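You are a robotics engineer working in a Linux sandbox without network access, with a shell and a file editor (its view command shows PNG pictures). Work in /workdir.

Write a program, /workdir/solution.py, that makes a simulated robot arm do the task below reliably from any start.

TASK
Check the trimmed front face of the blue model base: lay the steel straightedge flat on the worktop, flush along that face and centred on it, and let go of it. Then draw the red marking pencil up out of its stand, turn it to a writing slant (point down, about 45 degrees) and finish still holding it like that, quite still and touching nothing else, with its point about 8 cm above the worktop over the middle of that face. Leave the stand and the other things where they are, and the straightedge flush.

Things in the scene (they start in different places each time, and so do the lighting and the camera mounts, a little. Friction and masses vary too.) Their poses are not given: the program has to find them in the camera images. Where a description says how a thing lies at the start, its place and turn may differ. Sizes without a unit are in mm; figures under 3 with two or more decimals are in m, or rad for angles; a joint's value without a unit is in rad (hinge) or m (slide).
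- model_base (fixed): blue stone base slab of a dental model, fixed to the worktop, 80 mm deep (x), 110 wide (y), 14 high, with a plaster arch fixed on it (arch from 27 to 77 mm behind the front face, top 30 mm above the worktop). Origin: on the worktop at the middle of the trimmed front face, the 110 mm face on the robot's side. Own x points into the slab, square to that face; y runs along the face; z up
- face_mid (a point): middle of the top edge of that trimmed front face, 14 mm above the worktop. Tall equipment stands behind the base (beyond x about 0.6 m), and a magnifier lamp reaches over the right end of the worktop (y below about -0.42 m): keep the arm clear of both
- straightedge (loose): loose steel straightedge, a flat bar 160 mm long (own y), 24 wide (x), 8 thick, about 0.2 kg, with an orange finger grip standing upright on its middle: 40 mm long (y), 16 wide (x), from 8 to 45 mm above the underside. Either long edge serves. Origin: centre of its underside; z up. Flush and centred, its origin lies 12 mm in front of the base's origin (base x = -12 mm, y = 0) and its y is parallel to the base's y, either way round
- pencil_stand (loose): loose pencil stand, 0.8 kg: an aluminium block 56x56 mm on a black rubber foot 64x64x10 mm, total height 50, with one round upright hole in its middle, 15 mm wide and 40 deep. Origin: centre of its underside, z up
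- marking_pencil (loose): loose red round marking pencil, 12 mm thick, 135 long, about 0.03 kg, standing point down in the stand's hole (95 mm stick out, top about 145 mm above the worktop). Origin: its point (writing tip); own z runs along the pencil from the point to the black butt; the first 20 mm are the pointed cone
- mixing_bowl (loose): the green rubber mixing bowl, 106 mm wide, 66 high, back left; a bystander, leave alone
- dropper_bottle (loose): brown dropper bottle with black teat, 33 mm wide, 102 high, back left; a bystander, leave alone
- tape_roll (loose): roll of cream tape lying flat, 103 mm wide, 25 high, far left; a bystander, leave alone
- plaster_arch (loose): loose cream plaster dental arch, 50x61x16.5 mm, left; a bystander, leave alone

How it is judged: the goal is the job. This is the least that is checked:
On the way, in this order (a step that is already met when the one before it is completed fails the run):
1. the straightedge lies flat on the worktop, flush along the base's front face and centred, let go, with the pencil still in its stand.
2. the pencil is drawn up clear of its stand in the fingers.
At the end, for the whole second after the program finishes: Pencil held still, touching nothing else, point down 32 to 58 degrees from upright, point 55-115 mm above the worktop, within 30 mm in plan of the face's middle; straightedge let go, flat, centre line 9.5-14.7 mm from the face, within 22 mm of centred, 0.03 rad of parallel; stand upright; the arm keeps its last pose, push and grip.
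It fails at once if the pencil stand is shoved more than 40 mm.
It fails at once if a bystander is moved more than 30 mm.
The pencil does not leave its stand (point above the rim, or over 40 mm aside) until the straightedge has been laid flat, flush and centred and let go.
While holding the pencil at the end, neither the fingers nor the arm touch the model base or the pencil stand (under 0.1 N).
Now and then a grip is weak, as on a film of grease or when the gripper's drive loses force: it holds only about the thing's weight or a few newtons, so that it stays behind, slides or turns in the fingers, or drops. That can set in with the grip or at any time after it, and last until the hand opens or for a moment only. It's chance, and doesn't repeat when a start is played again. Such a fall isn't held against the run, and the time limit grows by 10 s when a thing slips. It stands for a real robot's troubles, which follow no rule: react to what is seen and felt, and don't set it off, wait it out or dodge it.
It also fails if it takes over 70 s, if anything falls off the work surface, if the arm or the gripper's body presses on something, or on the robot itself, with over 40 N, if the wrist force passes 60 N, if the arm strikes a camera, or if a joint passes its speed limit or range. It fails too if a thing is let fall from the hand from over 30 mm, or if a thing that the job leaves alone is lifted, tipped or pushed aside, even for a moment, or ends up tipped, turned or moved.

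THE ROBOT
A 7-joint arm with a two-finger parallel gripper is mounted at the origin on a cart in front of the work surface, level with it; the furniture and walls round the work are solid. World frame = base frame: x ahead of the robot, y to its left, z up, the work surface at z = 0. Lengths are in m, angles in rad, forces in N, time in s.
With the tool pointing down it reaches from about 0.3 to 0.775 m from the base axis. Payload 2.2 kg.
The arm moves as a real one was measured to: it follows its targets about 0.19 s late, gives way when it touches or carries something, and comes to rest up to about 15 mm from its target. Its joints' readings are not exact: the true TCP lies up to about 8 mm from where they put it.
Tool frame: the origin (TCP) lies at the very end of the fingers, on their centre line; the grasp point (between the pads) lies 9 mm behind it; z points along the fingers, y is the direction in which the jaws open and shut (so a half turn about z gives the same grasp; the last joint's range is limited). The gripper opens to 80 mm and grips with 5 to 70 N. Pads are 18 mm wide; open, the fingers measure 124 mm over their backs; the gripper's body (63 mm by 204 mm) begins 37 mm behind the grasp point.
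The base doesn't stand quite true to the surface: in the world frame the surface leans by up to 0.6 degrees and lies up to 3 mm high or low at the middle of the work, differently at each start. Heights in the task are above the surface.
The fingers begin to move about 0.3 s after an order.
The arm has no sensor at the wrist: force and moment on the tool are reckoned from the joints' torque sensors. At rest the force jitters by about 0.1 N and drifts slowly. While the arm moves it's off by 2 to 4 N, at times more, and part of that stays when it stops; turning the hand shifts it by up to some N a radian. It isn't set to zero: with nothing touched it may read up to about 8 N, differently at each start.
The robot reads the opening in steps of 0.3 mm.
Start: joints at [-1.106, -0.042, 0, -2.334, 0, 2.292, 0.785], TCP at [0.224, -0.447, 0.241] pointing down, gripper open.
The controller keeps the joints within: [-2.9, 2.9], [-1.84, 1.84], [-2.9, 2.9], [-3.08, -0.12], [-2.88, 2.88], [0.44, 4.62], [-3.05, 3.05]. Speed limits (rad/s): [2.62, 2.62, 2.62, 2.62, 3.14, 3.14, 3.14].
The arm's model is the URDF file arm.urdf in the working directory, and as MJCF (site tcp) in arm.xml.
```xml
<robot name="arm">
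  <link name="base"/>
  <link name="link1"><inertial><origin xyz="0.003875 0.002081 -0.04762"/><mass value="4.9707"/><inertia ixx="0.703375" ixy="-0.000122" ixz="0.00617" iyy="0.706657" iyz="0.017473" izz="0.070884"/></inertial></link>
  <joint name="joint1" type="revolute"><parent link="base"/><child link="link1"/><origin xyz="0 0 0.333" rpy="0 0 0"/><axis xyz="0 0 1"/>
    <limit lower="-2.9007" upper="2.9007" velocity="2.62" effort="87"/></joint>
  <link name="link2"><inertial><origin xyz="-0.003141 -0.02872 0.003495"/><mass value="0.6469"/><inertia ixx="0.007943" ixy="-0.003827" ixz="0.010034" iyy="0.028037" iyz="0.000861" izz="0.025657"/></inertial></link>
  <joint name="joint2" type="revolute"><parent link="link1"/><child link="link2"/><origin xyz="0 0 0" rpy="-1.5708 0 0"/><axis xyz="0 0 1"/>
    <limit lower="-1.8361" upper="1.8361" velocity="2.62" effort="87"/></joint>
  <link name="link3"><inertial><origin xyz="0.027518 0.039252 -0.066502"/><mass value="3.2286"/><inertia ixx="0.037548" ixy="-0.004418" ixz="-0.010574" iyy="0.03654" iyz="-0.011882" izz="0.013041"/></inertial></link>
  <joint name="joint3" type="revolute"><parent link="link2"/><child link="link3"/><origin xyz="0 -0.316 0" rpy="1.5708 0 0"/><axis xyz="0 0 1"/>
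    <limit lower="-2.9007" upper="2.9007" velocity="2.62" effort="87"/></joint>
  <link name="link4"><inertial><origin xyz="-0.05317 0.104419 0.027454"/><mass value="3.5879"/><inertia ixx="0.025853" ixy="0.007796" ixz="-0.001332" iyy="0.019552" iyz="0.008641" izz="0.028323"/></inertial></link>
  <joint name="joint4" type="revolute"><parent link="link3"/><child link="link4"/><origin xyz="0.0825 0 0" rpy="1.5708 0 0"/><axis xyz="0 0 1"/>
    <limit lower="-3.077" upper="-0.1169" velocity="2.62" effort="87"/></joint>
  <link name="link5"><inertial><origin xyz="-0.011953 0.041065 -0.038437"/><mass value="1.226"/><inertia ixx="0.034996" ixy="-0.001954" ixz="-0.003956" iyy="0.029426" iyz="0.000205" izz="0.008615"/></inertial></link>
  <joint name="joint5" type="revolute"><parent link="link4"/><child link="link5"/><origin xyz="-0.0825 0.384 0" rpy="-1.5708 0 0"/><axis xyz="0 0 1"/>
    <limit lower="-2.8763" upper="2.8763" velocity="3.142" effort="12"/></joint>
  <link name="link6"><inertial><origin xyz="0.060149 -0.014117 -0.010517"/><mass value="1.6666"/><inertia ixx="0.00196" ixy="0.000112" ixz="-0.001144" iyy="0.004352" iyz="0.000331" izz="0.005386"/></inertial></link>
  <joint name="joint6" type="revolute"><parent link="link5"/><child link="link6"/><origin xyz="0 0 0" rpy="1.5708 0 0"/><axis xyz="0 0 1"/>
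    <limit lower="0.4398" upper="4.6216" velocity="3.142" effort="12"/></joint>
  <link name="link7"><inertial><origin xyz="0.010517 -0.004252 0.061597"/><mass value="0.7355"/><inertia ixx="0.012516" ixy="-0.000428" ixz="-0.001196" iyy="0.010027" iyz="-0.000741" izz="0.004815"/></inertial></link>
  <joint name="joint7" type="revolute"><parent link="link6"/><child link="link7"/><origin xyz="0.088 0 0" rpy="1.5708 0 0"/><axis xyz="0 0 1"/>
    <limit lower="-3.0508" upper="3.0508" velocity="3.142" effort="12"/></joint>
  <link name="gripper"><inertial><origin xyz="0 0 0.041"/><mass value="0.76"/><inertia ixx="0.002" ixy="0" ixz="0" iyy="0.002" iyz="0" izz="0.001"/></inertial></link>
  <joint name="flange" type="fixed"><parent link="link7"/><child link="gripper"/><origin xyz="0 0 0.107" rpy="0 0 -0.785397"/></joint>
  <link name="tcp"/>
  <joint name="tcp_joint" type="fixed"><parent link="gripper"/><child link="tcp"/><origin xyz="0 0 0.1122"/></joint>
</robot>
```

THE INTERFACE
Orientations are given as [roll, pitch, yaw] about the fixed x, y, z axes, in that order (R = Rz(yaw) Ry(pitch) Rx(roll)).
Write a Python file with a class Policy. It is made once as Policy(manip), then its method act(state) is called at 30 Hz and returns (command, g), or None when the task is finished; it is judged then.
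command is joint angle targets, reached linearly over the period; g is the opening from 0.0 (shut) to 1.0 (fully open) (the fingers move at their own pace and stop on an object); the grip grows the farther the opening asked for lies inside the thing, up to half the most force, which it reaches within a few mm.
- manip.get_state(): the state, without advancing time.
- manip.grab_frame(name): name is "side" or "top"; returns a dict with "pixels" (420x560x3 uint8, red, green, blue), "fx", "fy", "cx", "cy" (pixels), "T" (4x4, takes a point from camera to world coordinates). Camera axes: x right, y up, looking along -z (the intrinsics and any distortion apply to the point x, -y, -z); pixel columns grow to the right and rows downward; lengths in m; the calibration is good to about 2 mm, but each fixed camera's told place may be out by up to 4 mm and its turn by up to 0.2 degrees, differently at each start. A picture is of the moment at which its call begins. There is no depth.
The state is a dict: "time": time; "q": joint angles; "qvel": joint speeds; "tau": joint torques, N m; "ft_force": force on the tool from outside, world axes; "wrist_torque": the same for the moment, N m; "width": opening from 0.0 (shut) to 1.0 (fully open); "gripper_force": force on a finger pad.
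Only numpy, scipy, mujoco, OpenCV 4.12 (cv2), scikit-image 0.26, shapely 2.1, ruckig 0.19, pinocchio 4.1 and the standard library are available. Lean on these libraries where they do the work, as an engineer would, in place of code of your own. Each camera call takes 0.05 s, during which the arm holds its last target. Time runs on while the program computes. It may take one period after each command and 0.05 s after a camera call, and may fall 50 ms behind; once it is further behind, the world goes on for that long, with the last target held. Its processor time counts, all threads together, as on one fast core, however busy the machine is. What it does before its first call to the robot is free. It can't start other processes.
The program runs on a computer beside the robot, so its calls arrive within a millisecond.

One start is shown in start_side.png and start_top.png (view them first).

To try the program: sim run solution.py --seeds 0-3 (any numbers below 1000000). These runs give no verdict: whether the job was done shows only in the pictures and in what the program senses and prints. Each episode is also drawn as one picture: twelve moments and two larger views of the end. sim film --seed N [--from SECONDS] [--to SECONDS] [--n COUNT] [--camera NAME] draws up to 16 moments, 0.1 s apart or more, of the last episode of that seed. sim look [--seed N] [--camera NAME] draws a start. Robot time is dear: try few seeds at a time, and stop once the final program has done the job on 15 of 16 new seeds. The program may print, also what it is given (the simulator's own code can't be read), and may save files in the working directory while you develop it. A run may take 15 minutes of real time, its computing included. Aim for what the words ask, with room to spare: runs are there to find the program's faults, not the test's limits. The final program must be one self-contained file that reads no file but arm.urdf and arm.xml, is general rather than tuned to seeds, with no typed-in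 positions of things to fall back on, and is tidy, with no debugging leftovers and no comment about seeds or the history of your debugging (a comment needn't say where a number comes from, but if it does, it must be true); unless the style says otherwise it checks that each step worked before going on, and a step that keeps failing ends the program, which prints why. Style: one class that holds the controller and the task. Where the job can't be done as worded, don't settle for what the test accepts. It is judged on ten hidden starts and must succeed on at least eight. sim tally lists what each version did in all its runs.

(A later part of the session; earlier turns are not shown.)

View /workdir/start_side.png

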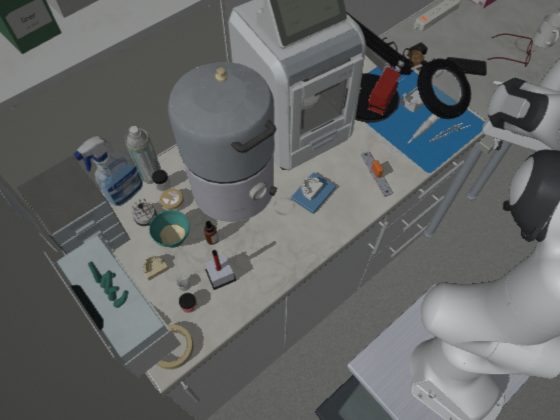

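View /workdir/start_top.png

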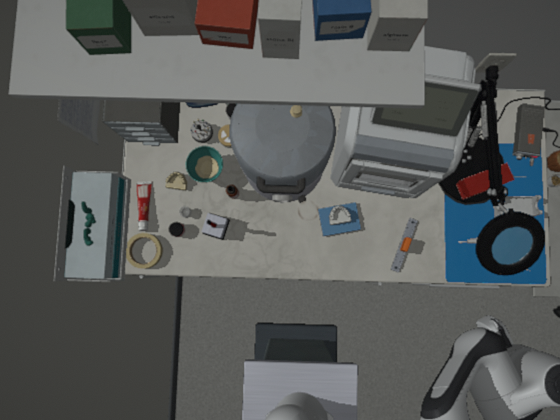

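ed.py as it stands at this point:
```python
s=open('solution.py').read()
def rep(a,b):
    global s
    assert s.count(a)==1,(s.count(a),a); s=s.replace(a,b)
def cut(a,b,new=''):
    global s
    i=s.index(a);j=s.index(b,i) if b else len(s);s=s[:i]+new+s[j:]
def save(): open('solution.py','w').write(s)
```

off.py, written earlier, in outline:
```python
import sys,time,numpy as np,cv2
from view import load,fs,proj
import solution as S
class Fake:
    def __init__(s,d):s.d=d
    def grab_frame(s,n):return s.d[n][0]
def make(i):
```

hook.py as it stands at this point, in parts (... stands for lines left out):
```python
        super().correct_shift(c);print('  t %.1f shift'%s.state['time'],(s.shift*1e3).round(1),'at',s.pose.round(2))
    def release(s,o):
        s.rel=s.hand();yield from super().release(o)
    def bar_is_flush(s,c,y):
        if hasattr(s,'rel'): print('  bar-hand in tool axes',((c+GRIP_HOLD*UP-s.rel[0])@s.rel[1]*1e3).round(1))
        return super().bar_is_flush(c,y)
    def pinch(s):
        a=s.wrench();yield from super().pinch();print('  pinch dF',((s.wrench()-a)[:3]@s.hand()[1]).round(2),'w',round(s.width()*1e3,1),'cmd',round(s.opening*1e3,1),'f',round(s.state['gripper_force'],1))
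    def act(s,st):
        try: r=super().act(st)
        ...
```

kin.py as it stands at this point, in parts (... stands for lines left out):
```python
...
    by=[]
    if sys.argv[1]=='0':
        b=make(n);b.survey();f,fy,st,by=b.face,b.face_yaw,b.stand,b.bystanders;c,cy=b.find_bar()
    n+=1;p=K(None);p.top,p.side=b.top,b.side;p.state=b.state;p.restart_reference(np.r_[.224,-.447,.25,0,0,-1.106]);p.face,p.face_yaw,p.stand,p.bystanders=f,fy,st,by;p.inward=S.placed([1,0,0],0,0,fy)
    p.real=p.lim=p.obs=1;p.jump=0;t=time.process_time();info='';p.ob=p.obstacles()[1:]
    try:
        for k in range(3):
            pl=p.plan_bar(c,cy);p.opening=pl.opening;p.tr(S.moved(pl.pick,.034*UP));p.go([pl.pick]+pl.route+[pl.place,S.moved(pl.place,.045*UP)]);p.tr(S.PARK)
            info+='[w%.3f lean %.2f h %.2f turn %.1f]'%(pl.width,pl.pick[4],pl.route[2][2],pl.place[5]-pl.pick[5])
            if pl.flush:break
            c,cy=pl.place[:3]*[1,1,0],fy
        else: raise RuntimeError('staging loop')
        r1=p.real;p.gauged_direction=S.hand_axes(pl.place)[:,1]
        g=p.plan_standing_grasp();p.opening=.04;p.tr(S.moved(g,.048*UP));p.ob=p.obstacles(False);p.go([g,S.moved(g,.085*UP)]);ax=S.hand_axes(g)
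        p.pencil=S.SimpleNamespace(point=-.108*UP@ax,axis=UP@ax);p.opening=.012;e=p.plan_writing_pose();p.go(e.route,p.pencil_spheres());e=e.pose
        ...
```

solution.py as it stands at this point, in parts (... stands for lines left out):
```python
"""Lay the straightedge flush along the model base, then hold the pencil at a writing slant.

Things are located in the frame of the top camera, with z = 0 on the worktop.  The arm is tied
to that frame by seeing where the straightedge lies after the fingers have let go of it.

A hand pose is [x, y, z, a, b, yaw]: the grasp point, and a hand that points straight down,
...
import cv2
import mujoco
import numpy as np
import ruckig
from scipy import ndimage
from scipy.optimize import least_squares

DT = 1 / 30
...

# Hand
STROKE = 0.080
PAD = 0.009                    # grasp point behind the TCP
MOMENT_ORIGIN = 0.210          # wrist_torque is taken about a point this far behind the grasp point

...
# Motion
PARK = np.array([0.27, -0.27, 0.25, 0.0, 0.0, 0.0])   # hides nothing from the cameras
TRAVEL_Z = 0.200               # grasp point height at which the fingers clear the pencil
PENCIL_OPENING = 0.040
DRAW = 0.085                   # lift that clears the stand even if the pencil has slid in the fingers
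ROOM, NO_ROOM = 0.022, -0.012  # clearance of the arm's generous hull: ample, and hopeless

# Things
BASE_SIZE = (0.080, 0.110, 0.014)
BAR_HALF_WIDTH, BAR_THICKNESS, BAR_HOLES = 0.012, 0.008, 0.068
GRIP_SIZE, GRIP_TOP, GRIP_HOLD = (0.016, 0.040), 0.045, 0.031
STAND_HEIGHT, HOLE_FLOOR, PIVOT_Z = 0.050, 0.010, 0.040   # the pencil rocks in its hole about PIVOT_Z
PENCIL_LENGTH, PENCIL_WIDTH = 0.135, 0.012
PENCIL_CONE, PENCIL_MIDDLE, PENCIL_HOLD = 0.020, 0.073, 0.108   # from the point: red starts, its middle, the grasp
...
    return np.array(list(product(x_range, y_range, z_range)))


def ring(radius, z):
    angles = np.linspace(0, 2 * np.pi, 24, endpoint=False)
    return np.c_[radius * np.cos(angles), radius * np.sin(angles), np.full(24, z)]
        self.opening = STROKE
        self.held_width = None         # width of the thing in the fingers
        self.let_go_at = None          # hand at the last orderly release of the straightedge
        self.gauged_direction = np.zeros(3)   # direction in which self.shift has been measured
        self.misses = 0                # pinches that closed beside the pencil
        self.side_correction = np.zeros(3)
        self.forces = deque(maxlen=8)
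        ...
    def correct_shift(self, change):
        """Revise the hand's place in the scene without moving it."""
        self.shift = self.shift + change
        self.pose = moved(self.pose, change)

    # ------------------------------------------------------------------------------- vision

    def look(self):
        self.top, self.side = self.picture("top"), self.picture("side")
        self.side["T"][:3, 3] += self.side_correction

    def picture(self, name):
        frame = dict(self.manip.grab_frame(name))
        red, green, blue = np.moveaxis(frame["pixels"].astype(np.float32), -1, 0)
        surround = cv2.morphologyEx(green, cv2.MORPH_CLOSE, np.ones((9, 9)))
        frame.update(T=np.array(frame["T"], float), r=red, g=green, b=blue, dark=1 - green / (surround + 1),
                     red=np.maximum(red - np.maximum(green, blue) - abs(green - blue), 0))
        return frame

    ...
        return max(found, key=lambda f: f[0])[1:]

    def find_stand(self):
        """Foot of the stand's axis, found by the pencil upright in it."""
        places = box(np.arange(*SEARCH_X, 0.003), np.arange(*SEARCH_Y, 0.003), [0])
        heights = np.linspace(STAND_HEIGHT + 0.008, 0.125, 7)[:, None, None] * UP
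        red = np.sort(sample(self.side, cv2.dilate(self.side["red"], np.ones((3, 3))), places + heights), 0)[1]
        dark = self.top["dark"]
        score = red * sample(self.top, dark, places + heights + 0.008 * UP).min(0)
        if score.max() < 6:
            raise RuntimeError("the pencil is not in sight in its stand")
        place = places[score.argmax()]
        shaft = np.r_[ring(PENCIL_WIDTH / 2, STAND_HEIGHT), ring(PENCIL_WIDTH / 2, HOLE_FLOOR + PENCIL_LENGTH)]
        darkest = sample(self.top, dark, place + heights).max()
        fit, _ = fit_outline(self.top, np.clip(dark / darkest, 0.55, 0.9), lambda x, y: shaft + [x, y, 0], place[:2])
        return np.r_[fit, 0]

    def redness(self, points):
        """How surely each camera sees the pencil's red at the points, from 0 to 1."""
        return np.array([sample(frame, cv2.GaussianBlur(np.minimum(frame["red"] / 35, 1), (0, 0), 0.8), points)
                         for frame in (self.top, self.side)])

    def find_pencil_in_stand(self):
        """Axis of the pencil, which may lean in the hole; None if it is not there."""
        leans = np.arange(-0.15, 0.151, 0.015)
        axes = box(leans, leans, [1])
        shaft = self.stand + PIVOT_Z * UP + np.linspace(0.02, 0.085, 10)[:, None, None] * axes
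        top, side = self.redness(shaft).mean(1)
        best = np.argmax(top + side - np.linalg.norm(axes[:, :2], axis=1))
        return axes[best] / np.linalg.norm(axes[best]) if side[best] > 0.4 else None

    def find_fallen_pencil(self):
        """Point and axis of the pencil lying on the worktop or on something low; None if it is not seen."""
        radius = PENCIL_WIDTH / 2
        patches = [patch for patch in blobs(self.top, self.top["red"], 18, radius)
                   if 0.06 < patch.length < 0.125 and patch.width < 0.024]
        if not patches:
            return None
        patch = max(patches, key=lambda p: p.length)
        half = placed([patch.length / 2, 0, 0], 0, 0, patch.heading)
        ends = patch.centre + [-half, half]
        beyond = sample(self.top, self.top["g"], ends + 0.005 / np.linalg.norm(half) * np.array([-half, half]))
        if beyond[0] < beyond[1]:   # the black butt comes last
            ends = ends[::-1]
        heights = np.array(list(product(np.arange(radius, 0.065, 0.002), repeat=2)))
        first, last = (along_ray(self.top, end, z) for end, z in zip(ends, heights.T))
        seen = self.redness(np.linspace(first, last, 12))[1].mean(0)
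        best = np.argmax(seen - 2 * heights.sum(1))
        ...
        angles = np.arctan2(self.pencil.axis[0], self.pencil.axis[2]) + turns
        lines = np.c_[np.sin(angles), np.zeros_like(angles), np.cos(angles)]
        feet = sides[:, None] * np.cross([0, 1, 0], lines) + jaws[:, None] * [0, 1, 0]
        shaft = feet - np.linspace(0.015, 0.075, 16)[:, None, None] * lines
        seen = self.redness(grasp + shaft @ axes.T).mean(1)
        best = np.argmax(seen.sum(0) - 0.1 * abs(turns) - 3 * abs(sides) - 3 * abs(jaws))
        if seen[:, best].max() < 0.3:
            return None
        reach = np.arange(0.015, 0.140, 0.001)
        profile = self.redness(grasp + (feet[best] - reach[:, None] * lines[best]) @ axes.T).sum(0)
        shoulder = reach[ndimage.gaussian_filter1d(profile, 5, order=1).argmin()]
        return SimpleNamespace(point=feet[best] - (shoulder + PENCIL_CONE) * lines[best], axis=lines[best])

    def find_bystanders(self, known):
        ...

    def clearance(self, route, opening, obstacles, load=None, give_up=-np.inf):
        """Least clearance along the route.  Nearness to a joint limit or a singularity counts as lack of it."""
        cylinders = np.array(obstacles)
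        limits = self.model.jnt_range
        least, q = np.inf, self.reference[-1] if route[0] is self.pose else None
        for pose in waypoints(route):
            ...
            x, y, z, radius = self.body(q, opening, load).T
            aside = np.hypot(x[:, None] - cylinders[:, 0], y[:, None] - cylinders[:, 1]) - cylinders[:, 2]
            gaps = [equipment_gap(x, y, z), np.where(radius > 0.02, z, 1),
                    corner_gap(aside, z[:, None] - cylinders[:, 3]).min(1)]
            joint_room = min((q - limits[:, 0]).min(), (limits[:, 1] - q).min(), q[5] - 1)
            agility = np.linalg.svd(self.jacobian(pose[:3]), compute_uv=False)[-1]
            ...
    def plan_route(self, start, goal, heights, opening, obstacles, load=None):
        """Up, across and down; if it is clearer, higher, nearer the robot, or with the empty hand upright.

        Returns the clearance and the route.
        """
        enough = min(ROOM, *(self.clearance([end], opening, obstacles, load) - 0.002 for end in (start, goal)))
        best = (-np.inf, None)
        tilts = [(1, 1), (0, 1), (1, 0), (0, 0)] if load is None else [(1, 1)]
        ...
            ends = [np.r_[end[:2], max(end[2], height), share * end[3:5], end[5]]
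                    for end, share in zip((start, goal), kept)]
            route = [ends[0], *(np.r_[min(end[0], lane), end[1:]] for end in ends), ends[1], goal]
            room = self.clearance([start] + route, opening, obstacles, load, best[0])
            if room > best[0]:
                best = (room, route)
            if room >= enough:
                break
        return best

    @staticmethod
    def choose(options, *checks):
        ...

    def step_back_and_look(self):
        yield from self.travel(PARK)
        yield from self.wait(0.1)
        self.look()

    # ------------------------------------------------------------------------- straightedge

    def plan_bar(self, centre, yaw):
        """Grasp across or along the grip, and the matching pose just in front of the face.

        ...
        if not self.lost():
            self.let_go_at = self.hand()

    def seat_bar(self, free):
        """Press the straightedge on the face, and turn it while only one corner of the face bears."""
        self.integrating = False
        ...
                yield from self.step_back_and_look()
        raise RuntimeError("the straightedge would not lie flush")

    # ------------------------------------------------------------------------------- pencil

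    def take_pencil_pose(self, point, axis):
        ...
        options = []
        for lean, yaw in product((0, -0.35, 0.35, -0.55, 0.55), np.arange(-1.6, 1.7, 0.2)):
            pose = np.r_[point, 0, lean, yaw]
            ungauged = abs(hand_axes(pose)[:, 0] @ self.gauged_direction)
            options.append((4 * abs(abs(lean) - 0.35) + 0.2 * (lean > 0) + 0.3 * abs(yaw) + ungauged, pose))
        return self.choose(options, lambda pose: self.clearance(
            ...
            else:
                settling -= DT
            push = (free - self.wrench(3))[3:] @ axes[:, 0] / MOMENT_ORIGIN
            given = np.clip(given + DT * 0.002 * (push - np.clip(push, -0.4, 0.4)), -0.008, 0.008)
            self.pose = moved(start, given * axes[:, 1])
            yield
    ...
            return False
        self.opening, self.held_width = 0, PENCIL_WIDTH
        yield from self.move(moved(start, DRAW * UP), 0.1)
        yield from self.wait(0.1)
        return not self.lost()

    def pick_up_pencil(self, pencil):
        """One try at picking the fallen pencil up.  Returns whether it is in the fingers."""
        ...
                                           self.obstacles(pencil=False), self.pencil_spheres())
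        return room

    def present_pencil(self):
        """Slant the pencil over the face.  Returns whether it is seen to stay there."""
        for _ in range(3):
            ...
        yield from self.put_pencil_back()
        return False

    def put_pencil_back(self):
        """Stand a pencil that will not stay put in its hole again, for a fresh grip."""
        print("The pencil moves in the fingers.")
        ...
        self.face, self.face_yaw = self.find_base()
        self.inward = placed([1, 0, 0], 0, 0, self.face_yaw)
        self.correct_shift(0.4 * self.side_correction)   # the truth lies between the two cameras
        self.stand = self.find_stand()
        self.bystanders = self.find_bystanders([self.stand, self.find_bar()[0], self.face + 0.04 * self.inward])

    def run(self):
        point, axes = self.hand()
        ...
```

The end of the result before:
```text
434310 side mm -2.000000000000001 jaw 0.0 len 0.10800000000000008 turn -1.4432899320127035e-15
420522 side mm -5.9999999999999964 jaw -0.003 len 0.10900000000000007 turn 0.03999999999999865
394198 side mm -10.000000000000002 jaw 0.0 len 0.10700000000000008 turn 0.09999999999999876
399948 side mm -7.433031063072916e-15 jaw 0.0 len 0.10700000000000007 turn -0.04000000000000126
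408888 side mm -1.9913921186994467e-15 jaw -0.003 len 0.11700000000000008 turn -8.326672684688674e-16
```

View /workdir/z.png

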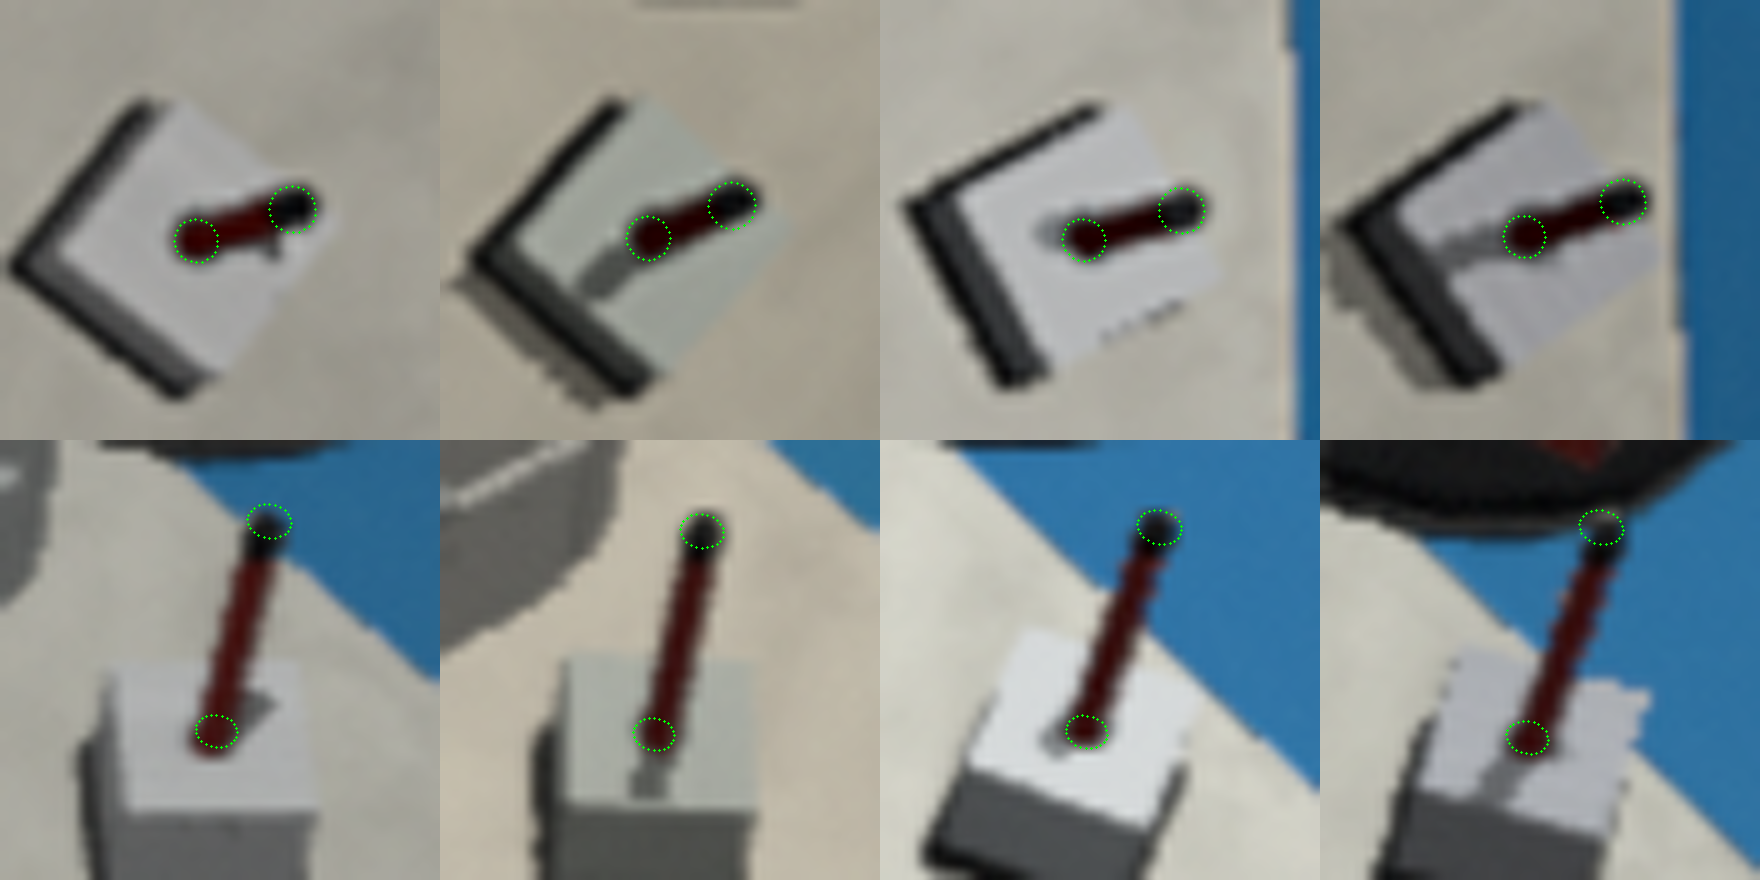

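```bash
cd /workdir; python3 - <<'E'
from ed import rep,cut,save
rep("import ruckig\n","import ruckig\nimport shapely\n")
rep('''to that frame by seeing where the straightedge lies after the fingers have let go of it.''','''to that frame by seeing where the straightedge lies after the fingers have let go of it, and by
touching the straightedge and the face with the fingertips.''')
rep("PAD = 0.009                    # grasp point behind the TCP","PAD = 0.009                    # half the pad's width, and the grasp point's distance behind the TCP")
# vision
rep("red=np.maximum(red - np.maximum(green, blue) - abs(green - blue), 0))","red=np.clip(5 * (red - np.maximum(green, blue) - abs(green - blue)) / (green + 20), 0, 1))")
rep("if score.max() < 6:","if score.max() < 0.1:")
rep('''"""Foot of the stand's axis, found by the pencil upright in it."""''','''"""Foot of the stand's axis, found by the pencil upright in it, and the stand's footprint."""''')
rep('''        return np.r_[fit, 0]
''','''        foot = box((-STAND_FOOT / 2, STAND_FOOT / 2), (-STAND_FOOT / 2, STAND_FOOT / 2), [0.006])
        rim = np.linspace(foot[[0, 1, 3, 2]], foot[[1, 3, 2, 0]], 12).reshape(-1, 3) * [0.96, 0.96, 1]
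        yaw = max(np.arange(0, np.pi / 2, 0.02), key=lambda yaw: sum(
            sample(frame, frame["dark"], placed(rim, *fit, yaw)).sum() for frame in (self.top, self.side)))
        return np.r_[fit, 0], footprint(placed(foot, *fit, yaw))
''')
rep("def ring(radius","def footprint(points):\n    return shapely.MultiPoint(points[:, :2]).convex_hull\n\n\ndef ring(radius")
rep("STAND_HEIGHT, HOLE_FLOOR, PIVOT_Z = 0.050, 0.010, 0.040   # the pencil rocks in its hole about PIVOT_Z","STAND_FOOT, STAND_HEIGHT = 0.064, 0.050\nHOLE_FLOOR, PIVOT_Z = 0.010, 0.040   # the pencil rocks in its hole about PIVOT_Z")
rep("BAR_HALF_WIDTH, BAR_THICKNESS, BAR_HOLES = 0.012, 0.008, 0.068","BAR_HALF_WIDTH, BAR_HALF_LENGTH, BAR_THICKNESS, BAR_HOLES = 0.012, 0.080, 0.008, 0.068")
rep("GRIP_SIZE, GRIP_TOP, GRIP_HOLD = (0.016, 0.040), 0.045, 0.031","GRIP_SIZE, GRIP_TOP = (0.016, 0.040), 0.045")
cut("    def redness","    def find_fallen_pencil",'''    def redness(self, points):
        """How surely each camera sees the pencil's red at the points, from 0 to 1."""
        depth, length = GRIP_SIZE
        grip = placed(box((-depth / 2 - 0.002, depth / 2 + 0.002), (-length / 2 - 0.002, length / 2 + 0.002),
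                          (BAR_THICKNESS, GRIP_TOP + 0.002)), *self.bar[0][:2], self.bar[1])
        seen = []
        for frame in (self.top, self.side):
            red = cv2.fillConvexPoly(frame["red"].copy(), cv2.convexHull(project(frame, grip).round().astype(np.int32)), 0)
            seen.append(sample(frame, cv2.GaussianBlur(red, (0, 0), 0.8), points))
        return np.array(seen)

    def sight_stand(self):
        """Apparent lean of the pencil in the hole, and how strongly the side camera sees it."""
        leans = np.arange(-0.18, 0.181, 0.01)
        axes = box(leans, leans, [1])
        top, side = self.redness(self.stand + PIVOT_Z * UP + np.linspace(0.02, 0.08, 10)[:, None, None] * axes).mean(1)
        best = np.argmax(top + side - 0.5 * np.linalg.norm(axes[:, :2], axis=1))
        return axes[best] - UP, side[best]

    def find_pencil_in_stand(self):
        """Axis of the pencil, judged against its first, upright look; None if it is not in the hole."""
        lean, strength = self.sight_stand()
        if strength < 0.5 * self.upright_look[1]:
            return None
        lean = lean - self.upright_look[0]
        axis = UP + lean * (np.linalg.norm(lean) > 0.035)
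        return axis / np.linalg.norm(axis)

''')
rep('''blobs(self.top, self.top["red"], 18, radius)''','''blobs(self.top, self.top["red"], 0.4, radius)''')
rep('''lines[best]) @ axes.T).sum(0)
        shoulder = reach[ndimage.gaussian_filter1d(profile, 5, order=1).argmin()]''','''lines[best]) @ axes.T).max(0)
        shoulder = reach[ndimage.gaussian_filter1d(np.minimum(profile, 0.6), 5, order=1).argmin()]''')
rep("return SimpleNamespace(point=feet[best] - (shoulder + PENCIL_CONE) * lines[best], axis=lines[best])","length = shoulder + PENCIL_CONE\n        return SimpleNamespace(point=feet[best] - length * lines[best], axis=lines[best], length=length)")
rep("np.linspace(0.015, 0.075, 16)","np.linspace(0.025, 0.080, 16)")
rep("- 0.1 * abs(turns) - 3 * abs(sides) - 3 * abs(jaws))","- 0.3 * abs(turns) - 8 * abs(sides) - 3 * abs(jaws))")
rep("seen[:, best].max() < 0.3:","seen[:, best].max() < 0.25:")
rep('''        self.stand = self.find_stand()
        self.bystanders = self.find_bystanders([self.stand, self.find_bar()[0], self.face + 0.04 * self.inward])
''','''        self.bar = self.find_bar()
        self.stand, self.stand_footprint = self.find_stand()
        self.upright_look = self.sight_stand()
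        self.bystanders = self.find_bystanders([self.stand, self.bar[0], self.face + 0.04 * self.inward])
''')
# gauging
rep("        self.gauged_direction = np.zeros(3)   # direction in which self.shift has been measured\n","        self.ungauged = np.diag([1.0, 1, 0])   # projects on the directions in which self.shift is not yet measured\n")
rep('''        self.pose = moved(self.pose, change)
''','''        self.pose = moved(self.pose, change)

    def gauge(self, direction, error):
        """Take in a measurement of the hand's place along a direction, if it is believable."""
        if abs(error) < 0.014:
            self.correct_shift(error * direction)
            others = np.eye(3) - np.outer(direction, direction)
            self.ungauged = others @ self.ungauged @ others

    def is_gauged(self, direction):
        return np.linalg.norm(self.ungauged @ direction) < 0.3
''')
rep("ungauged = abs(hand_axes(pose)[:, 0] @ self.gauged_direction)","ungauged = np.linalg.norm(self.ungauged @ hand_axes(pose)[:, 1])")
rep("0.002 * (push - np.clip(push, -0.4, 0.4))","0.004 * (push - np.clip(push, -1.1, 1.1))")
# routes
rep("        cylinders = np.array(obstacles)\n","        cylinders = np.reshape(obstacles, (-1, 4))\n")
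rep("cylinders[:, 3]).min(1)]","cylinders[:, 3]).min(1, initial=1)]")
rep("Returns the clearance and the route.","Returns the route's clearance, not counting what its ends lack from the equipment, and the route.")
rep("self.clearance([end], opening, obstacles, load) - 0.002","self.clearance([end], opening, [], load) - 0.002")
rep('''obstacles, load, best[0])
            if room > best[0]:
                best = (room, route)
            if room >= enough:
                break
        return best
''','''obstacles, load, best[0] + 0.002)
            if room > best[0] + 0.002:
                best = (room, route)
                if room >= enough:
                    break
        return best[0] + min(ROOM - enough, 0.03), best[1]
''')
cut("    def plan_bar","    def seat_bar",'''    def free_offset(self, approach, margin):
        """Least offset along the face at which the straightedge can slide up to it, clear of its neighbours."""
        neighbours = [self.stand_footprint] + [shapely.Point(x, y).buffer(radius) for x, y, radius, _ in self.bystanders]
        for offset in sorted(np.arange(-0.045, 0.0451, 0.001), key=abs):
            swept = box((-2 * BAR_HALF_WIDTH - approach, 0), offset + np.array([-1, 1]) * BAR_HALF_LENGTH, [0])
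            if shapely.distance(footprint(placed(swept, *self.face[:2], self.face_yaw)), neighbours).min() >= margin:
                return offset
        return None

    def plan_bar(self):
        """Grasp across or along the grip, and the way to the face.

        Beside a neighbour, the first placing leaves room for the hand's error and the next one closes up.
        If no grasp has room at both ends, the straightedge is set down further out, to be grasped anew.
        """
        centre, yaw = self.bar
        along = np.cross(UP, self.inward)
        beside = np.linalg.norm(centre - self.face) < 0.06 and abs(half_turn_wrap(self.face_yaw - yaw)) < 0.1
        options = []
        for lengthwise, gap in product((False, True), (0, 0.06)):
            sure = beside and (self.is_gauged(along) or not lengthwise)
            approach, margin = TIGHT_FIT if sure else LOOSE_FIT
            offset = self.free_offset(max(approach, gap), margin)
            if offset is None:
                continue
            spot = placed([-BAR_HALF_WIDTH - (gap or approach), offset, 0], *self.face[:2], self.face_yaw)
            if gap and spot[0] < 0.42:
                continue
            for flip, lean, half_turns, hold in product((-1, 0, 1), (0, -0.35, 0.35), (-1, 0, 1), (0.031, 0.037)):
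                if lean and not lengthwise:
                    continue
                turn = half_turn_wrap(self.face_yaw - yaw) + half_turns * np.pi
                pick = np.r_[centre + hold * UP, 0, lean, yaw + (flip + 0.5 * (not lengthwise)) * np.pi]
                plan = SimpleNamespace(pick=pick, place=np.r_[spot + hold * UP, 0, lean, pick[5] + turn],
                                       approach=0 if gap else approach, lengthwise=lengthwise,
                                       width=GRIP_SIZE[lengthwise], opening=GRIP_SIZE[lengthwise] + 0.028)
                cost = 4 * abs(lean) + 0.5 * abs(turn) + 0.1 * abs(pick[5] - 0.5) + 80 * (gap + hold + abs(offset))
                options.append((cost, plan))
        obstacles = self.obstacles()

        def at_ends(plan):
            return min(self.clearance([moved(plan.pick, 0.06 * UP), plan.pick], plan.opening, obstacles),
                       self.clearance([moved(plan.place, 0.06 * UP), plan.place,
                                       moved(plan.place, plan.approach * self.inward)], plan.opening, obstacles))

        def on_the_way(plan):
            bar = placed(box([0], np.linspace(-0.072, 0.072, 9), [0.012 - plan.pick[2]]), 0, 0, yaw)
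            load, best = spheres(bar @ hand_axes(plan.pick), 0.013), -np.inf
            for lift in (0.045, 0.080, 0.130, 0.175):
                start, goal = moved(plan.pick, lift * UP), moved(plan.place, lift * UP)
                room, route = self.plan_route(start, goal, [0], plan.width, obstacles[1:], load)
                if room > best + 0.004:
                    best, plan.route = room, route
                if best > ROOM - 0.004:
                    break
            return best

        return self.choose(options, at_ends, on_the_way)

    def move_bar(self, plan):
        """One try at carrying the straightedge to its place; ends with the hand open above it."""
        self.opening = plan.opening
        yield from self.travel(moved(plan.pick, 0.045 * UP))
        yield from self.wait(0.3)
        if (yield from self.feel(-0.045 * UP, 0.045, 6)):
            yield from self.move(moved(self.pose, 0.004 * UP))
        yield from self.settle()
        laid = ((yield from self.grip(plan.width)) and (yield from self.follow(plan.route, 0.3))
                and (yield from self.set_bar_down(plan)))
        if self.lost():
            print("The straightedge slipped out of the fingers.")
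        self.let_go_at = self.hand() if laid else None
        yield from self.release(plan.opening - 0.006)
        if laid and plan.approach and plan.lengthwise and not plan.pick[4] and not self.is_gauged(self.inward):
            yield from self.touch_face()
        yield from self.move(np.r_[self.pose[:2], max(self.pose[2], 0.075), self.pose[3:]], 0.15)

    def set_bar_down(self, plan):
        """Touch down in front of the face and slide up to it.  Returns whether all went as it should."""
        yield from self.move(moved(plan.place, 0.027 * UP))
        yield from self.wait(0.3)
        if not (yield from self.feel(-0.046 * UP, 0.025, 8)) or self.lost():
            return False
        seated = False
        if plan.approach:
            yield from self.move(moved(self.pose, 0.0015 * UP))
            yield from self.wait(0.35)
            free = self.wrench(4)
            seated = yield from self.feel((plan.approach + 0.014) * self.inward, 0.02, 6)
            if seated:
                yield from self.seat_bar(free)
            yield from self.move(moved(self.pose, -0.002 * UP))
        self.integrating = False
        yield from self.wait(0.2)
        self.restart_reference(np.r_[self.hand()[0], self.pose[3:]])
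        yield from self.wait(0.15)
        return (seated or not plan.approach) and not self.lost()

''')
cut("    def bar_is_flush","    # ------------------------------------------------------------------------------- pencil",'''    def touch_face(self):
        """With the fingers open astride the grip, feel for the bar's top and then for the face above it."""
        back = moved(self.pose, -0.009 * self.inward)
        low = np.r_[back[:2], BAR_THICKNESS + PAD, back[3:]]
        if self.clearance([back, low], self.opening, self.obstacles()[1:]) < 0.008:
            return
        yield from self.move(back)
        yield from self.wait(0.2)
        if not (yield from self.feel((low - back)[:3] - 0.012 * UP, 0.02, 4)):
            return
        self.gauge(UP, BAR_THICKNESS + PAD - self.hand()[0][2])
        yield from self.move(moved(self.pose, 0.002 * UP))
        yield from self.wait(0.3)
        if (yield from self.feel(0.027 * self.inward, 0.02, 5)):
            self.gauge(self.inward, (self.face - self.hand()[0]) @ self.inward - PAD)
            yield from self.move(moved(self.pose, -0.003 * self.inward))

    def bar_is_flush(self):
        """Whether the straightedge is seen flush, and as near centred as its neighbours allow."""
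        centre, yaw = self.bar
        ahead, aside, _ = (centre - self.face) @ rotation(self.face_yaw * UP)
        gap, skew = -ahead - BAR_HALF_WIDTH, half_turn_wrap(yaw - self.face_yaw)
        print(f"Straightedge: gap {gap * 1e3:.1f} mm, off centre {aside * 1e3:.1f} mm, skew {skew:.3f} rad")
        offset = self.free_offset(*TIGHT_FIT)
        if offset is None:
            raise RuntimeError("something that must be left alone stands in the straightedge's place")
        if abs(offset) > 0.002:
            print(f"A neighbour keeps the straightedge {abs(offset) * 1e3:.0f} mm off centre.")
        return abs(gap) < 0.0018 and abs(skew) < 0.018 and abs(aside) < max(0.010, abs(offset) + 0.004)

    def lay_bar(self):
        """Move the straightedge until the cameras show it in its place."""
        tries = 0
        while not self.bar_is_flush():
            tries += 1
            if tries > 4:
                raise RuntimeError("the straightedge would not lie flush")
            yield from self.move_bar(self.plan_bar())
            yield from self.step_back_and_look()
            if self.let_go_at is not None:   # it was midway between the jaws, which places the hand
                point, axes = self.let_go_at
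                jaw = axes[:, 1] * [1, 1, 0]
                self.gauge(jaw, (self.bar[0] - point) @ jaw)

''')
rep('''        yield from self.wait(0.1)
        self.look()
''','''        yield from self.wait(0.1)
        self.look()
        self.bar = self.find_bar()
''')
rep("PENCIL_OPENING = 0.040\n","LOOSE_FIT, TIGHT_FIT = (0.015, 0.014), (0.005, 0.004)   # straightedge: slide to the face, gap to its neighbours\nPENCIL_OPENING = 0.040\n")
cut("    def present_pencil","    def put_pencil_back",'''    def watch_pencil(self):
        """Measure the pencil in the fingers.  Returns whether it is held and lies still there."""
        before = None
        for _ in range(4):
            pencil = self.find_held_pencil()
            if self.lost():
                return False
            if pencil is not None:
                self.pencil = pencil
                if before is not None and abs(pencil.length - before.length) < 0.0025 and pencil.axis @ before.axis > 0.998:
                    return True
            before = pencil
            yield from self.wait(0.35)
        return False

    def present_pencil(self):
        """Slant the pencil over the face, aiming anew if it has shifted.  Returns whether it is seen there."""
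        for _ in range(3):
            if not (yield from self.follow(self.plan_writing_pose().route, 0.25)):
                return False
            yield from self.settle(0.002, 0.5)
            self.integrating = False
            if not (yield from self.watch_pencil()):
                break
            grasp, axes = self.hand()
            error = grasp + axes @ self.pencil.point - self.face - POINT_HEIGHT * UP
            slant = np.arccos(axes[2] @ self.pencil.axis)
            print(f"Pencil: slant {np.degrees(slant):.0f} deg, point off its aim by {np.round(error * 1e3)} mm")
            if np.linalg.norm(error) < 0.014 and abs(slant - SLANT) < 0.11:
                return True
            self.integrating = True
        self.integrating = True
        if not self.lost():
            yield from self.put_pencil_back()
        return False

''')
save()
s=open('hook.py').read()
i=s.index('    def bar_is_flush');j=s.index('    def pinch')
s=s[:i]+s[j:]
s=s.replace("    def pinch","    def find_held_pencil(s):\n        m=super().find_held_pencil()\n        print('  held',m and (round(1e3*m.point@np.cross([0,1,0],m.axis),1),round(m.length*1e3),round(np.arctan2(m.axis[0],-m.axis[2]),2)));return m\n    def pinch").replace("a=s.wrench();yield","a=s.wrench();p0=s.pose;yield").replace("'w',round","'gave',((s.pose-p0)[:2]*1e3).round(1),'w',round")
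open('hook.py','w').write(s)
s=open('kin.py').read()
s=s.replace("p.inward=S.placed","p.stand_footprint=b.stand_footprint if sys.argv[1]=='0' else T;p.inward=S.placed").replace("pl=p.plan_bar(c,cy)","p.bar=(c,cy);pl=p.plan_bar()").replace("if pl.flush:break","if pl.approach:break").replace("p.gauged_direction=S.hand_axes(pl.place)[:,1]","p.gauge(S.hand_axes(pl.place)[:,1],0);pl.lengthwise and p.gauge(p.inward,0)").replace("turn %.1f]'%(","turn %.1f off %.0f hold %.3f]'%(").replace("pl.place[5]-pl.pick[5])","pl.place[5]-pl.pick[5],1e3*(pl.place[:3]-f)@np.cross(UP,p.inward),pl.pick[2])")
open('kin.py','w').write(s)
E
OMP_NUM_THREADS=1 python3 kin.py 0 44 | sed 's/\[ */[/g; s/  */ /g; s/^\([0-9]* [0-9.]*s\).*real/\1 real/' 
cat > t3.py <<'E'
from off import *
import inspect
ims=[];out=[]
for i in range(44):
    p=make(i);p.survey();f=p.top;u,v=proj(f,p.stand).astype(int);im=cv2.resize(f['pixels'][v-22:v+22,u-22:u+22],None,fx=4,fy=4,interpolation=cv2.INTER_CUBIC)
    c=np.array(p.stand_footprint.exterior.coords);cv2.polylines(im,[((proj(f,np.c_[c,c[:,0]*0])-[u-22,v-22]+.5)*4).astype('i4')],True,(0,255,0));ims.append(im)
    places = S.box(np.arange(*S.SEARCH_X, 0.003), np.arange(*S.SEARCH_Y, 0.003), [0]);h=np.linspace(.058,.125,7)[:,None,None]*S.UP
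    sc=np.sort(S.sample(p.side,cv2.dilate(p.side['red'],np.ones((3,3))),places+h),0)[1]*S.sample(f,f['dark'],places+h+.008*S.UP).min(0)
    out.append((i,round(float(sc.max()),2),round(float(sc[np.linalg.norm(places-p.stand,axis=1)>.02].max()),2),round(float(p.upright_look[1]),2)))
print(out)
cv2.imwrite('z.png',np.vstack([np.hstack(ims[i:i+11]) for i in range(0,44,11)])[...,::-1])
E
python3 t3.py
```

View /workdir/z.png

```text
0 0.4s real 0.015 obs 0.019 lim 0.33 jump 0.14 [w0.040 lean 0.00 h 0.08 turn -0.3 off 0 hold 0.031] pen [-0.35 -0.2 ] end [0.8 -0.3 -0.2] hid [0.0, 0.0] r1 0.015
1 0.2s real 0.053 obs 0.019 lim 0.21 jump 0.13 [w0.040 lean 0.00 h 0.08 turn 0.2 off 0 hold 0.031] pen [-0.35 -0. ] end [0.8 -0.3 -0. ] hid [0.0, 0.0] r1 0.107
2 0.2s real 0.027 obs 0.019 lim 0.24 jump 0.11 [w0.040 lean 0.00 h 0.08 turn 0.0 off 0 hold 0.031] pen [-0.35 -0. ] end [0.8 -0.3 -0. ] hid [0.0, 0.0] r1 0.078
3 0.3s real 0.023 obs 0.019 lim 0.35 jump 0.18 [w0.040 lean 0.00 h 0.08 turn -0.7 off 0 hold 0.031] pen [-0.35 -0. ] end [0.8 -0.3 -0. ] hid [0.0, 0.0] r1 0.023
4 0.4s real 0.021 obs 0.019 lim 0.31 jump 0.26 [w0.040 lean 0.00 h 0.08 turn 1.6 off 0 hold 0.031] pen [-0.35 -0. ] end [0.8 -0.3 -0. ] hid [0.125, 0.0] r1 0.021
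5 0.4s real 0.022 obs 0.019 lim 0.21 jump 0.32 [w0.040 lean 0.00 h 0.08 turn 0.6 off 0 hold 0.031] pen [-0.35 -0. ] end [0.8 -0.3 0.3] hid [0.0, 0.0] r1 0.022
6 0.6s real 0.040 obs 0.019 lim 0.24 jump 0.34 [w0.040 lean 0.00 h 0.08 turn -0.4 off 0 hold 0.031] pen [-0.35 -0.2 ] end [0.8 -0.3 -0.2] hid [0.125, 0.0] r1 0.040
7 0.2s real 0.055 obs 0.019 lim 0.35 jump 0.20 [w0.040 lean 0.00 h 0.08 turn -0.4 off 0 hold 0.031] pen [-0.35 -0. ] end [0.8 -0.3 -0. ] hid [0.0, 0.0] r1 0.055
8 0.3s real 0.049 obs 0.019 lim 0.28 jump 0.29 [w0.040 lean 0.00 h 0.08 turn 0.1 off 0 hold 0.031] pen [-0.35 -0. ] end [0.8 -0.3 -0. ] hid [0.0, 0.0] r1 0.051
9 0.7s real 0.025 obs 0.019 lim 0.18 jump 0.31 [w0.040 lean 0.00 h 0.08 turn 1.2 off 0 hold 0.031] pen [-0.35 -0.2 ] end [0.8 -0.3 0.7] hid [0.0, 0.0] r1 0.025
10 0.4s real 0.011 obs 0.019 lim 0.29 jump 0.30 [w0.040 lean 0.00 h 0.08 turn -0.4 off 0 hold 0.031] pen [-0.35 -0.8 ] end [0.8 -0.3 -0.8] hid [0.0, 0.0] r1 0.011
11 0.6s real 0.058 obs 0.019 lim 0.29 jump 0.34 [w0.040 lean 0.00 h 0.08 turn 1.2 off 0 hold 0.031] pen [-0.35 -0.6 ] end [0.7 0. -0.6] hid [0.0, 0.0] r1 0.058
12 0.6s real 0.023 obs 0.005 lim 0.25 jump 0.30 [w0.040 lean 0.00 h 0.16 turn 0.4 off 0 hold 0.031] pen [-0.35 -0.8 ] end [0.8 -0.3 -0.8] hid [0.0, 0.0] r1 0.027
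13 0.3s real 0.057 obs 0.019 lim 0.16 jump 0.27 [w0.040 lean 0.00 h 0.08 turn 0.6 off 0 hold 0.031] pen [-0.35 -0. ] end [0.8 -0.3 -0. ] hid [0.0, 0.0] r1 0.094
14 0.3s real 0.023 obs 0.019 lim 0.25 jump 0.26 [w0.040 lean 0.00 h 0.08 turn -0.1 off 0 hold 0.031] pen [-0.35 -0. ] end [0.8 -0.3 -0. ] hid [0.0, 0.0] r1 0.023
15 0.2s real 0.017 obs 0.018 lim 0.37 jump 0.15 [w0.040 lean 0.00 h 0.08 turn 0.6 off 0 hold 0.031] pen [-0.35 -0.2 ] end [0.8 -0.3 -0.2] hid [0.125, 0.0] r1 0.030
16 0.3s real 0.017 obs 0.019 lim 0.29 jump 0.35 [w0.040 lean 0.00 h 0.08 turn -0.4 off 0 hold 0.031] pen [-0.35 -0. ] end [0.8 -0.3 -0. ] hid [0.0, 0.0] r1 0.017
17 0.3s real 0.043 obs 0.019 lim 0.18 jump 0.28 [w0.040 lean 0.00 h 0.08 turn 0.6 off 0 hold 0.031] pen [-0.35 -0. ] end [0.8 -0.3 -0. ] hid [0.0, 0.0] r1 0.043
18 0.5s real 0.024 obs 0.013 lim 0.37 jump 0.17 [w0.040 lean 0.00 h 0.11 turn 0.1 off 6 hold 0.031] pen [-0.35 -0. ] end [0.8 -0.3 -0.6] hid [0.0, 0.0] r1 0.024
19 0.3s real 0.057 obs 0.019 lim 0.23 jump 0.32 [w0.040 lean 0.00 h 0.08 turn -1.2 off 0 hold 0.031] pen [-0.35 -0. ] end [0.8 -0.3 -0. ] hid [0.25, 0.0] r1 0.057
20 0.3s real 0.057 obs 0.019 lim 0.25 jump 0.28 [w0.040 lean 0.00 h 0.08 turn -0.8 off 0 hold 0.031] pen [-0.35 -0. ] end [0.8 -0.3 -0. ] hid [0.0, 0.0] r1 0.057
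21 0.6s real 0.069 obs 0.019 lim 0.18 jump 0.28 [w0.040 lean 0.00 h 0.08 turn -1.2 off 0 hold 0.031] pen [-0.35 -0.6 ] end [0.7 0. -0.6] hid [0.25, 0.0] r1 0.071
22 1.7s real 0.059 obs 0.019 lim 0.14 jump 0.24 [w0.016 lean 0.00 h 0.08 turn -1.2 off 0 hold 0.037] pen [-0.35 -1.2 ] end [0.6 0.2 -0.9] hid [0.0, 0.0] r1 0.059
23 0.2s real 0.023 obs 0.019 lim 0.28 jump 0.17 [w0.040 lean 0.00 h 0.08 turn -0.9 off 0 hold 0.031] pen [-0.35 -0.4 ] end [0.8 -0.3 -0.4] hid [0.125, 0.0] r1 0.084
24 0.2s real 0.023 obs 0.019 lim 0.36 jump 0.21 [w0.040 lean 0.00 h 0.08 turn 1.0 off 0 hold 0.031] pen [-0.35 -0.4 ] end [0.8 -0.3 -0.4] hid [0.125, 0.0] r1 0.039
25 0.2s real 0.034 obs 0.019 lim 0.35 jump 0.17 [w0.040 lean 0.00 h 0.08 turn -0.4 off 0 hold 0.031] pen [-0.35 -0. ] end [0.8 -0.3 -0. ] hid [0.0, 0.0] r1 0.034
26 0.6s real 0.040 obs 0.019 lim 0.23 jump 0.25 [w0.040 lean 0.00 h 0.08 turn -0.0 off 0 hold 0.031] pen [-0.35 -0.6 ] end [0.7 0. -0.6] hid [0.25, 0.0] r1 0.040
27 0.6s real 0.008 obs 0.006 lim 0.35 jump 0.46 [w0.040 lean 0.00 h 0.16 turn -1.2 off 0 hold 0.031] pen [-0.55 -0.8 ] end [0.8 -0.3 -0.8] hid [0.125, 0.0] r1 0.028
28 0.5s real 0.020 obs 0.006 lim 0.30 jump 0.27 [w0.040 lean 0.00 h 0.08 turn 0.9 off 0 hold 0.031] pen [-0.35 -0.8 ] end [0.8 -0.3 -0.8] hid [0.375, 0.0] r1 0.021
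29 0.6s real 0.037 obs 0.019 lim 0.29 jump 0.32 [w0.040 lean 0.00 h 0.08 turn -0.0 off 0 hold 0.031] pen [-0.35 -0.2 ] end [0.7 0. -0.2] hid [0.0, 0.0] r1 0.088
30 0.2s real 0.021 obs 0.019 lim 0.30 jump 0.13 [w0.040 lean 0.00 h 0.08 turn 0.1 off 0 hold 0.031] pen [-0.35 -0.2 ] end [0.8 -0.3 -0.2] hid [0.0, 0.0] r1 0.079
31 0.4s real 0.011 obs 0.019 lim 0.38 jump 0.14 [w0.040 lean 0.00 h 0.08 turn -0.8 off 0 hold 0.031] pen [-0.35 -0. ] end [0.8 -0.3 -0.3] hid [0.0, 0.0] r1 0.011
32 0.8s real 0.032 obs 0.019 lim 0.28 jump 0.31 [w0.040 lean 0.00 h 0.08 turn 1.2 off -27 hold 0.031] pen [-0.35 -0.6 ] end [0.7 0. -0.6] hid [0.375, 0.0] r1 0.032
33 0.2s real 0.019 obs 0.019 lim 0.32 jump 0.16 [w0.040 lean 0.00 h 0.08 turn 0.8 off 0 hold 0.031] pen [-0.35 -0. ] end [0.8 -0.3 -0. ] hid [0.0, 0.0] r1 0.043
34 0.3s real 0.027 obs 0.019 lim 0.17 jump 0.30 [w0.040 lean 0.00 h 0.08 turn -0.5 off 0 hold 0.031] pen [-0.35 -0. ] end [0.8 -0.3 -0. ] hid [0.0, 0.0] r1 0.027
35 0.2s real 0.061 obs 0.019 lim 0.27 jump 0.19 [w0.040 lean 0.00 h 0.08 turn 0.2 off 0 hold 0.031] pen [-0.35 -0. ] end [0.8 -0.3 -0.6] hid [0.0, 0.0] r1 0.079
36 0.4s real 0.016 obs 0.019 lim 0.27 jump 0.15 [w0.040 lean 0.00 h 0.08 turn -0.6 off 0 hold 0.031] pen [-0.35 0.4 ] end [0.8 -0.3 0.4] hid [0.0, 0.0] r1 0.016
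37 0.2s real 0.037 obs 0.019 lim 0.34 jump 0.16 [w0.040 lean 0.00 h 0.08 turn 0.2 off 0 hold 0.031] pen [-0.35 -0. ] end [0.8 -0.3 -0. ] hid [0.125, 0.0] r1 0.055
38 0.6s real 0.027 obs 0.019 lim 0.30 jump 0.37 [w0.040 lean -0.35 h 0.08 turn 0.3 off 0 hold 0.031] pen [-0.35 -0.2 ] end [0.8 -0.3 -0.2] hid [0.0, 0.0] r1 0.037
39 0.6s real 0.041 obs 0.019 lim 0.22 jump 0.25 [w0.040 lean 0.00 h 0.08 turn 0.3 off 0 hold 0.031] pen [-0.35 -0.4 ] end [0.7 0. -0.4] hid [0.25, 0.0] r1 0.041
40 0.8s real 0.028 obs 0.019 lim 0.27 jump 0.39 [w0.040 lean 0.00 h 0.08 turn 1.3 off 0 hold 0.031] pen [-0.35 -0.4 ] end [0.8 -0.3 -0.1] hid [0.125, 0.0] r1 0.032
41 0.4s real 0.041 obs 0.019 lim 0.28 jump 0.34 [w0.040 lean 0.00 h 0.08 turn 0.7 off 0 hold 0.031] pen [-0.35 -0. ] end [0.8 -0.3 -0. ] hid [0.125, 0.0] r1 0.090
42 0.2s real 0.038 obs 0.019 lim 0.36 jump 0.19 [w0.040 lean 0.00 h 0.08 turn 0.7 off 0 hold 0.031] pen [-0.35 -0. ] end [0.8 -0.3 -0. ] hid [0.0, 0.0] r1 0.062
43 0.2s real 0.018 obs 0.019 lim 0.27 jump 0.12 [w0.040 lean 0.00 h 0.08 turn 0.0 off 0 hold 0.031] pen [-0.35 -0. ] end [0.8 -0.3 -0. ] hid [0.0, 0.0] r1 0.097
bad 0 cpu 0.4211088737727274 1.7415580300000002
[(0, 0.96, 0.25, 0.96), (1, 0.98, 0.46, 0.91), (2, 0.96, 0.22, 0.93), (3, 0.91, 0.39, 0.97), (4, 0.97, 0.3, 0.93), (5, 0.9, 0.32, 0.91), (6, 0.73, 0.17, 0.85), (7, 0.87, 0.25, 0.75), (8, 0.93, 0.28, 0.87), (9, 0.73, 0.24, 0.75), (10, 0.94, 0.21, 0.9), (11, 0.94, 0.3, 0.8), (12, 0.97, 0.27, 0.9), (13, 0.93, 0.25, 0.94), (14, 0.7, 0.29, 0.94), (15, 0.84, 0.12, 0.95), (16, 0.77, 0.35, 0.84), (17, 0.93, 0.37, 0.93), (18, 0.96, 0.24, 0.91), (19, 0.77, 0.31, 0.91), (20, 0.88, 0.12, 0.98), (21, 0.72, 0.47, 0.84), (22, 0.86, 0.31, 0.84), (23, 0.88, 0.28, 0.98), (24, 0.89, 0.48, 0.89), (25, 0.73, 0.28, 0.93), (26, 0.75, 0.2, 0.87), (27, 0.98, 0.44, 0.84), (28, 0.98, 0.24, 0.85), (29, 0.8, 0.38, 0.88), (30, 0.98, 0.4, 0.9), (31, 0.97, 0.26, 0.93), (32, 0.91, 0.52, 0.72), (33, 0.98, 0.52, 0.94), (34, 0.68, 0.25, 0.74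), (35, 0.69, 0.14, 0.98), (36, 0.78, 0.23, 0.92), (37, 0.97, 0.42, 0.93), (38, 0.8, 0.18, 0.89), (39, 0.84, 0.26, 0.79), (40, 0.79, 0.11, 0.86), (41, 0.78, 0.19, 0.83), (42, 0.73, 0.09, 0.92), (43, 0.98, 0.29, 0.91)]
```

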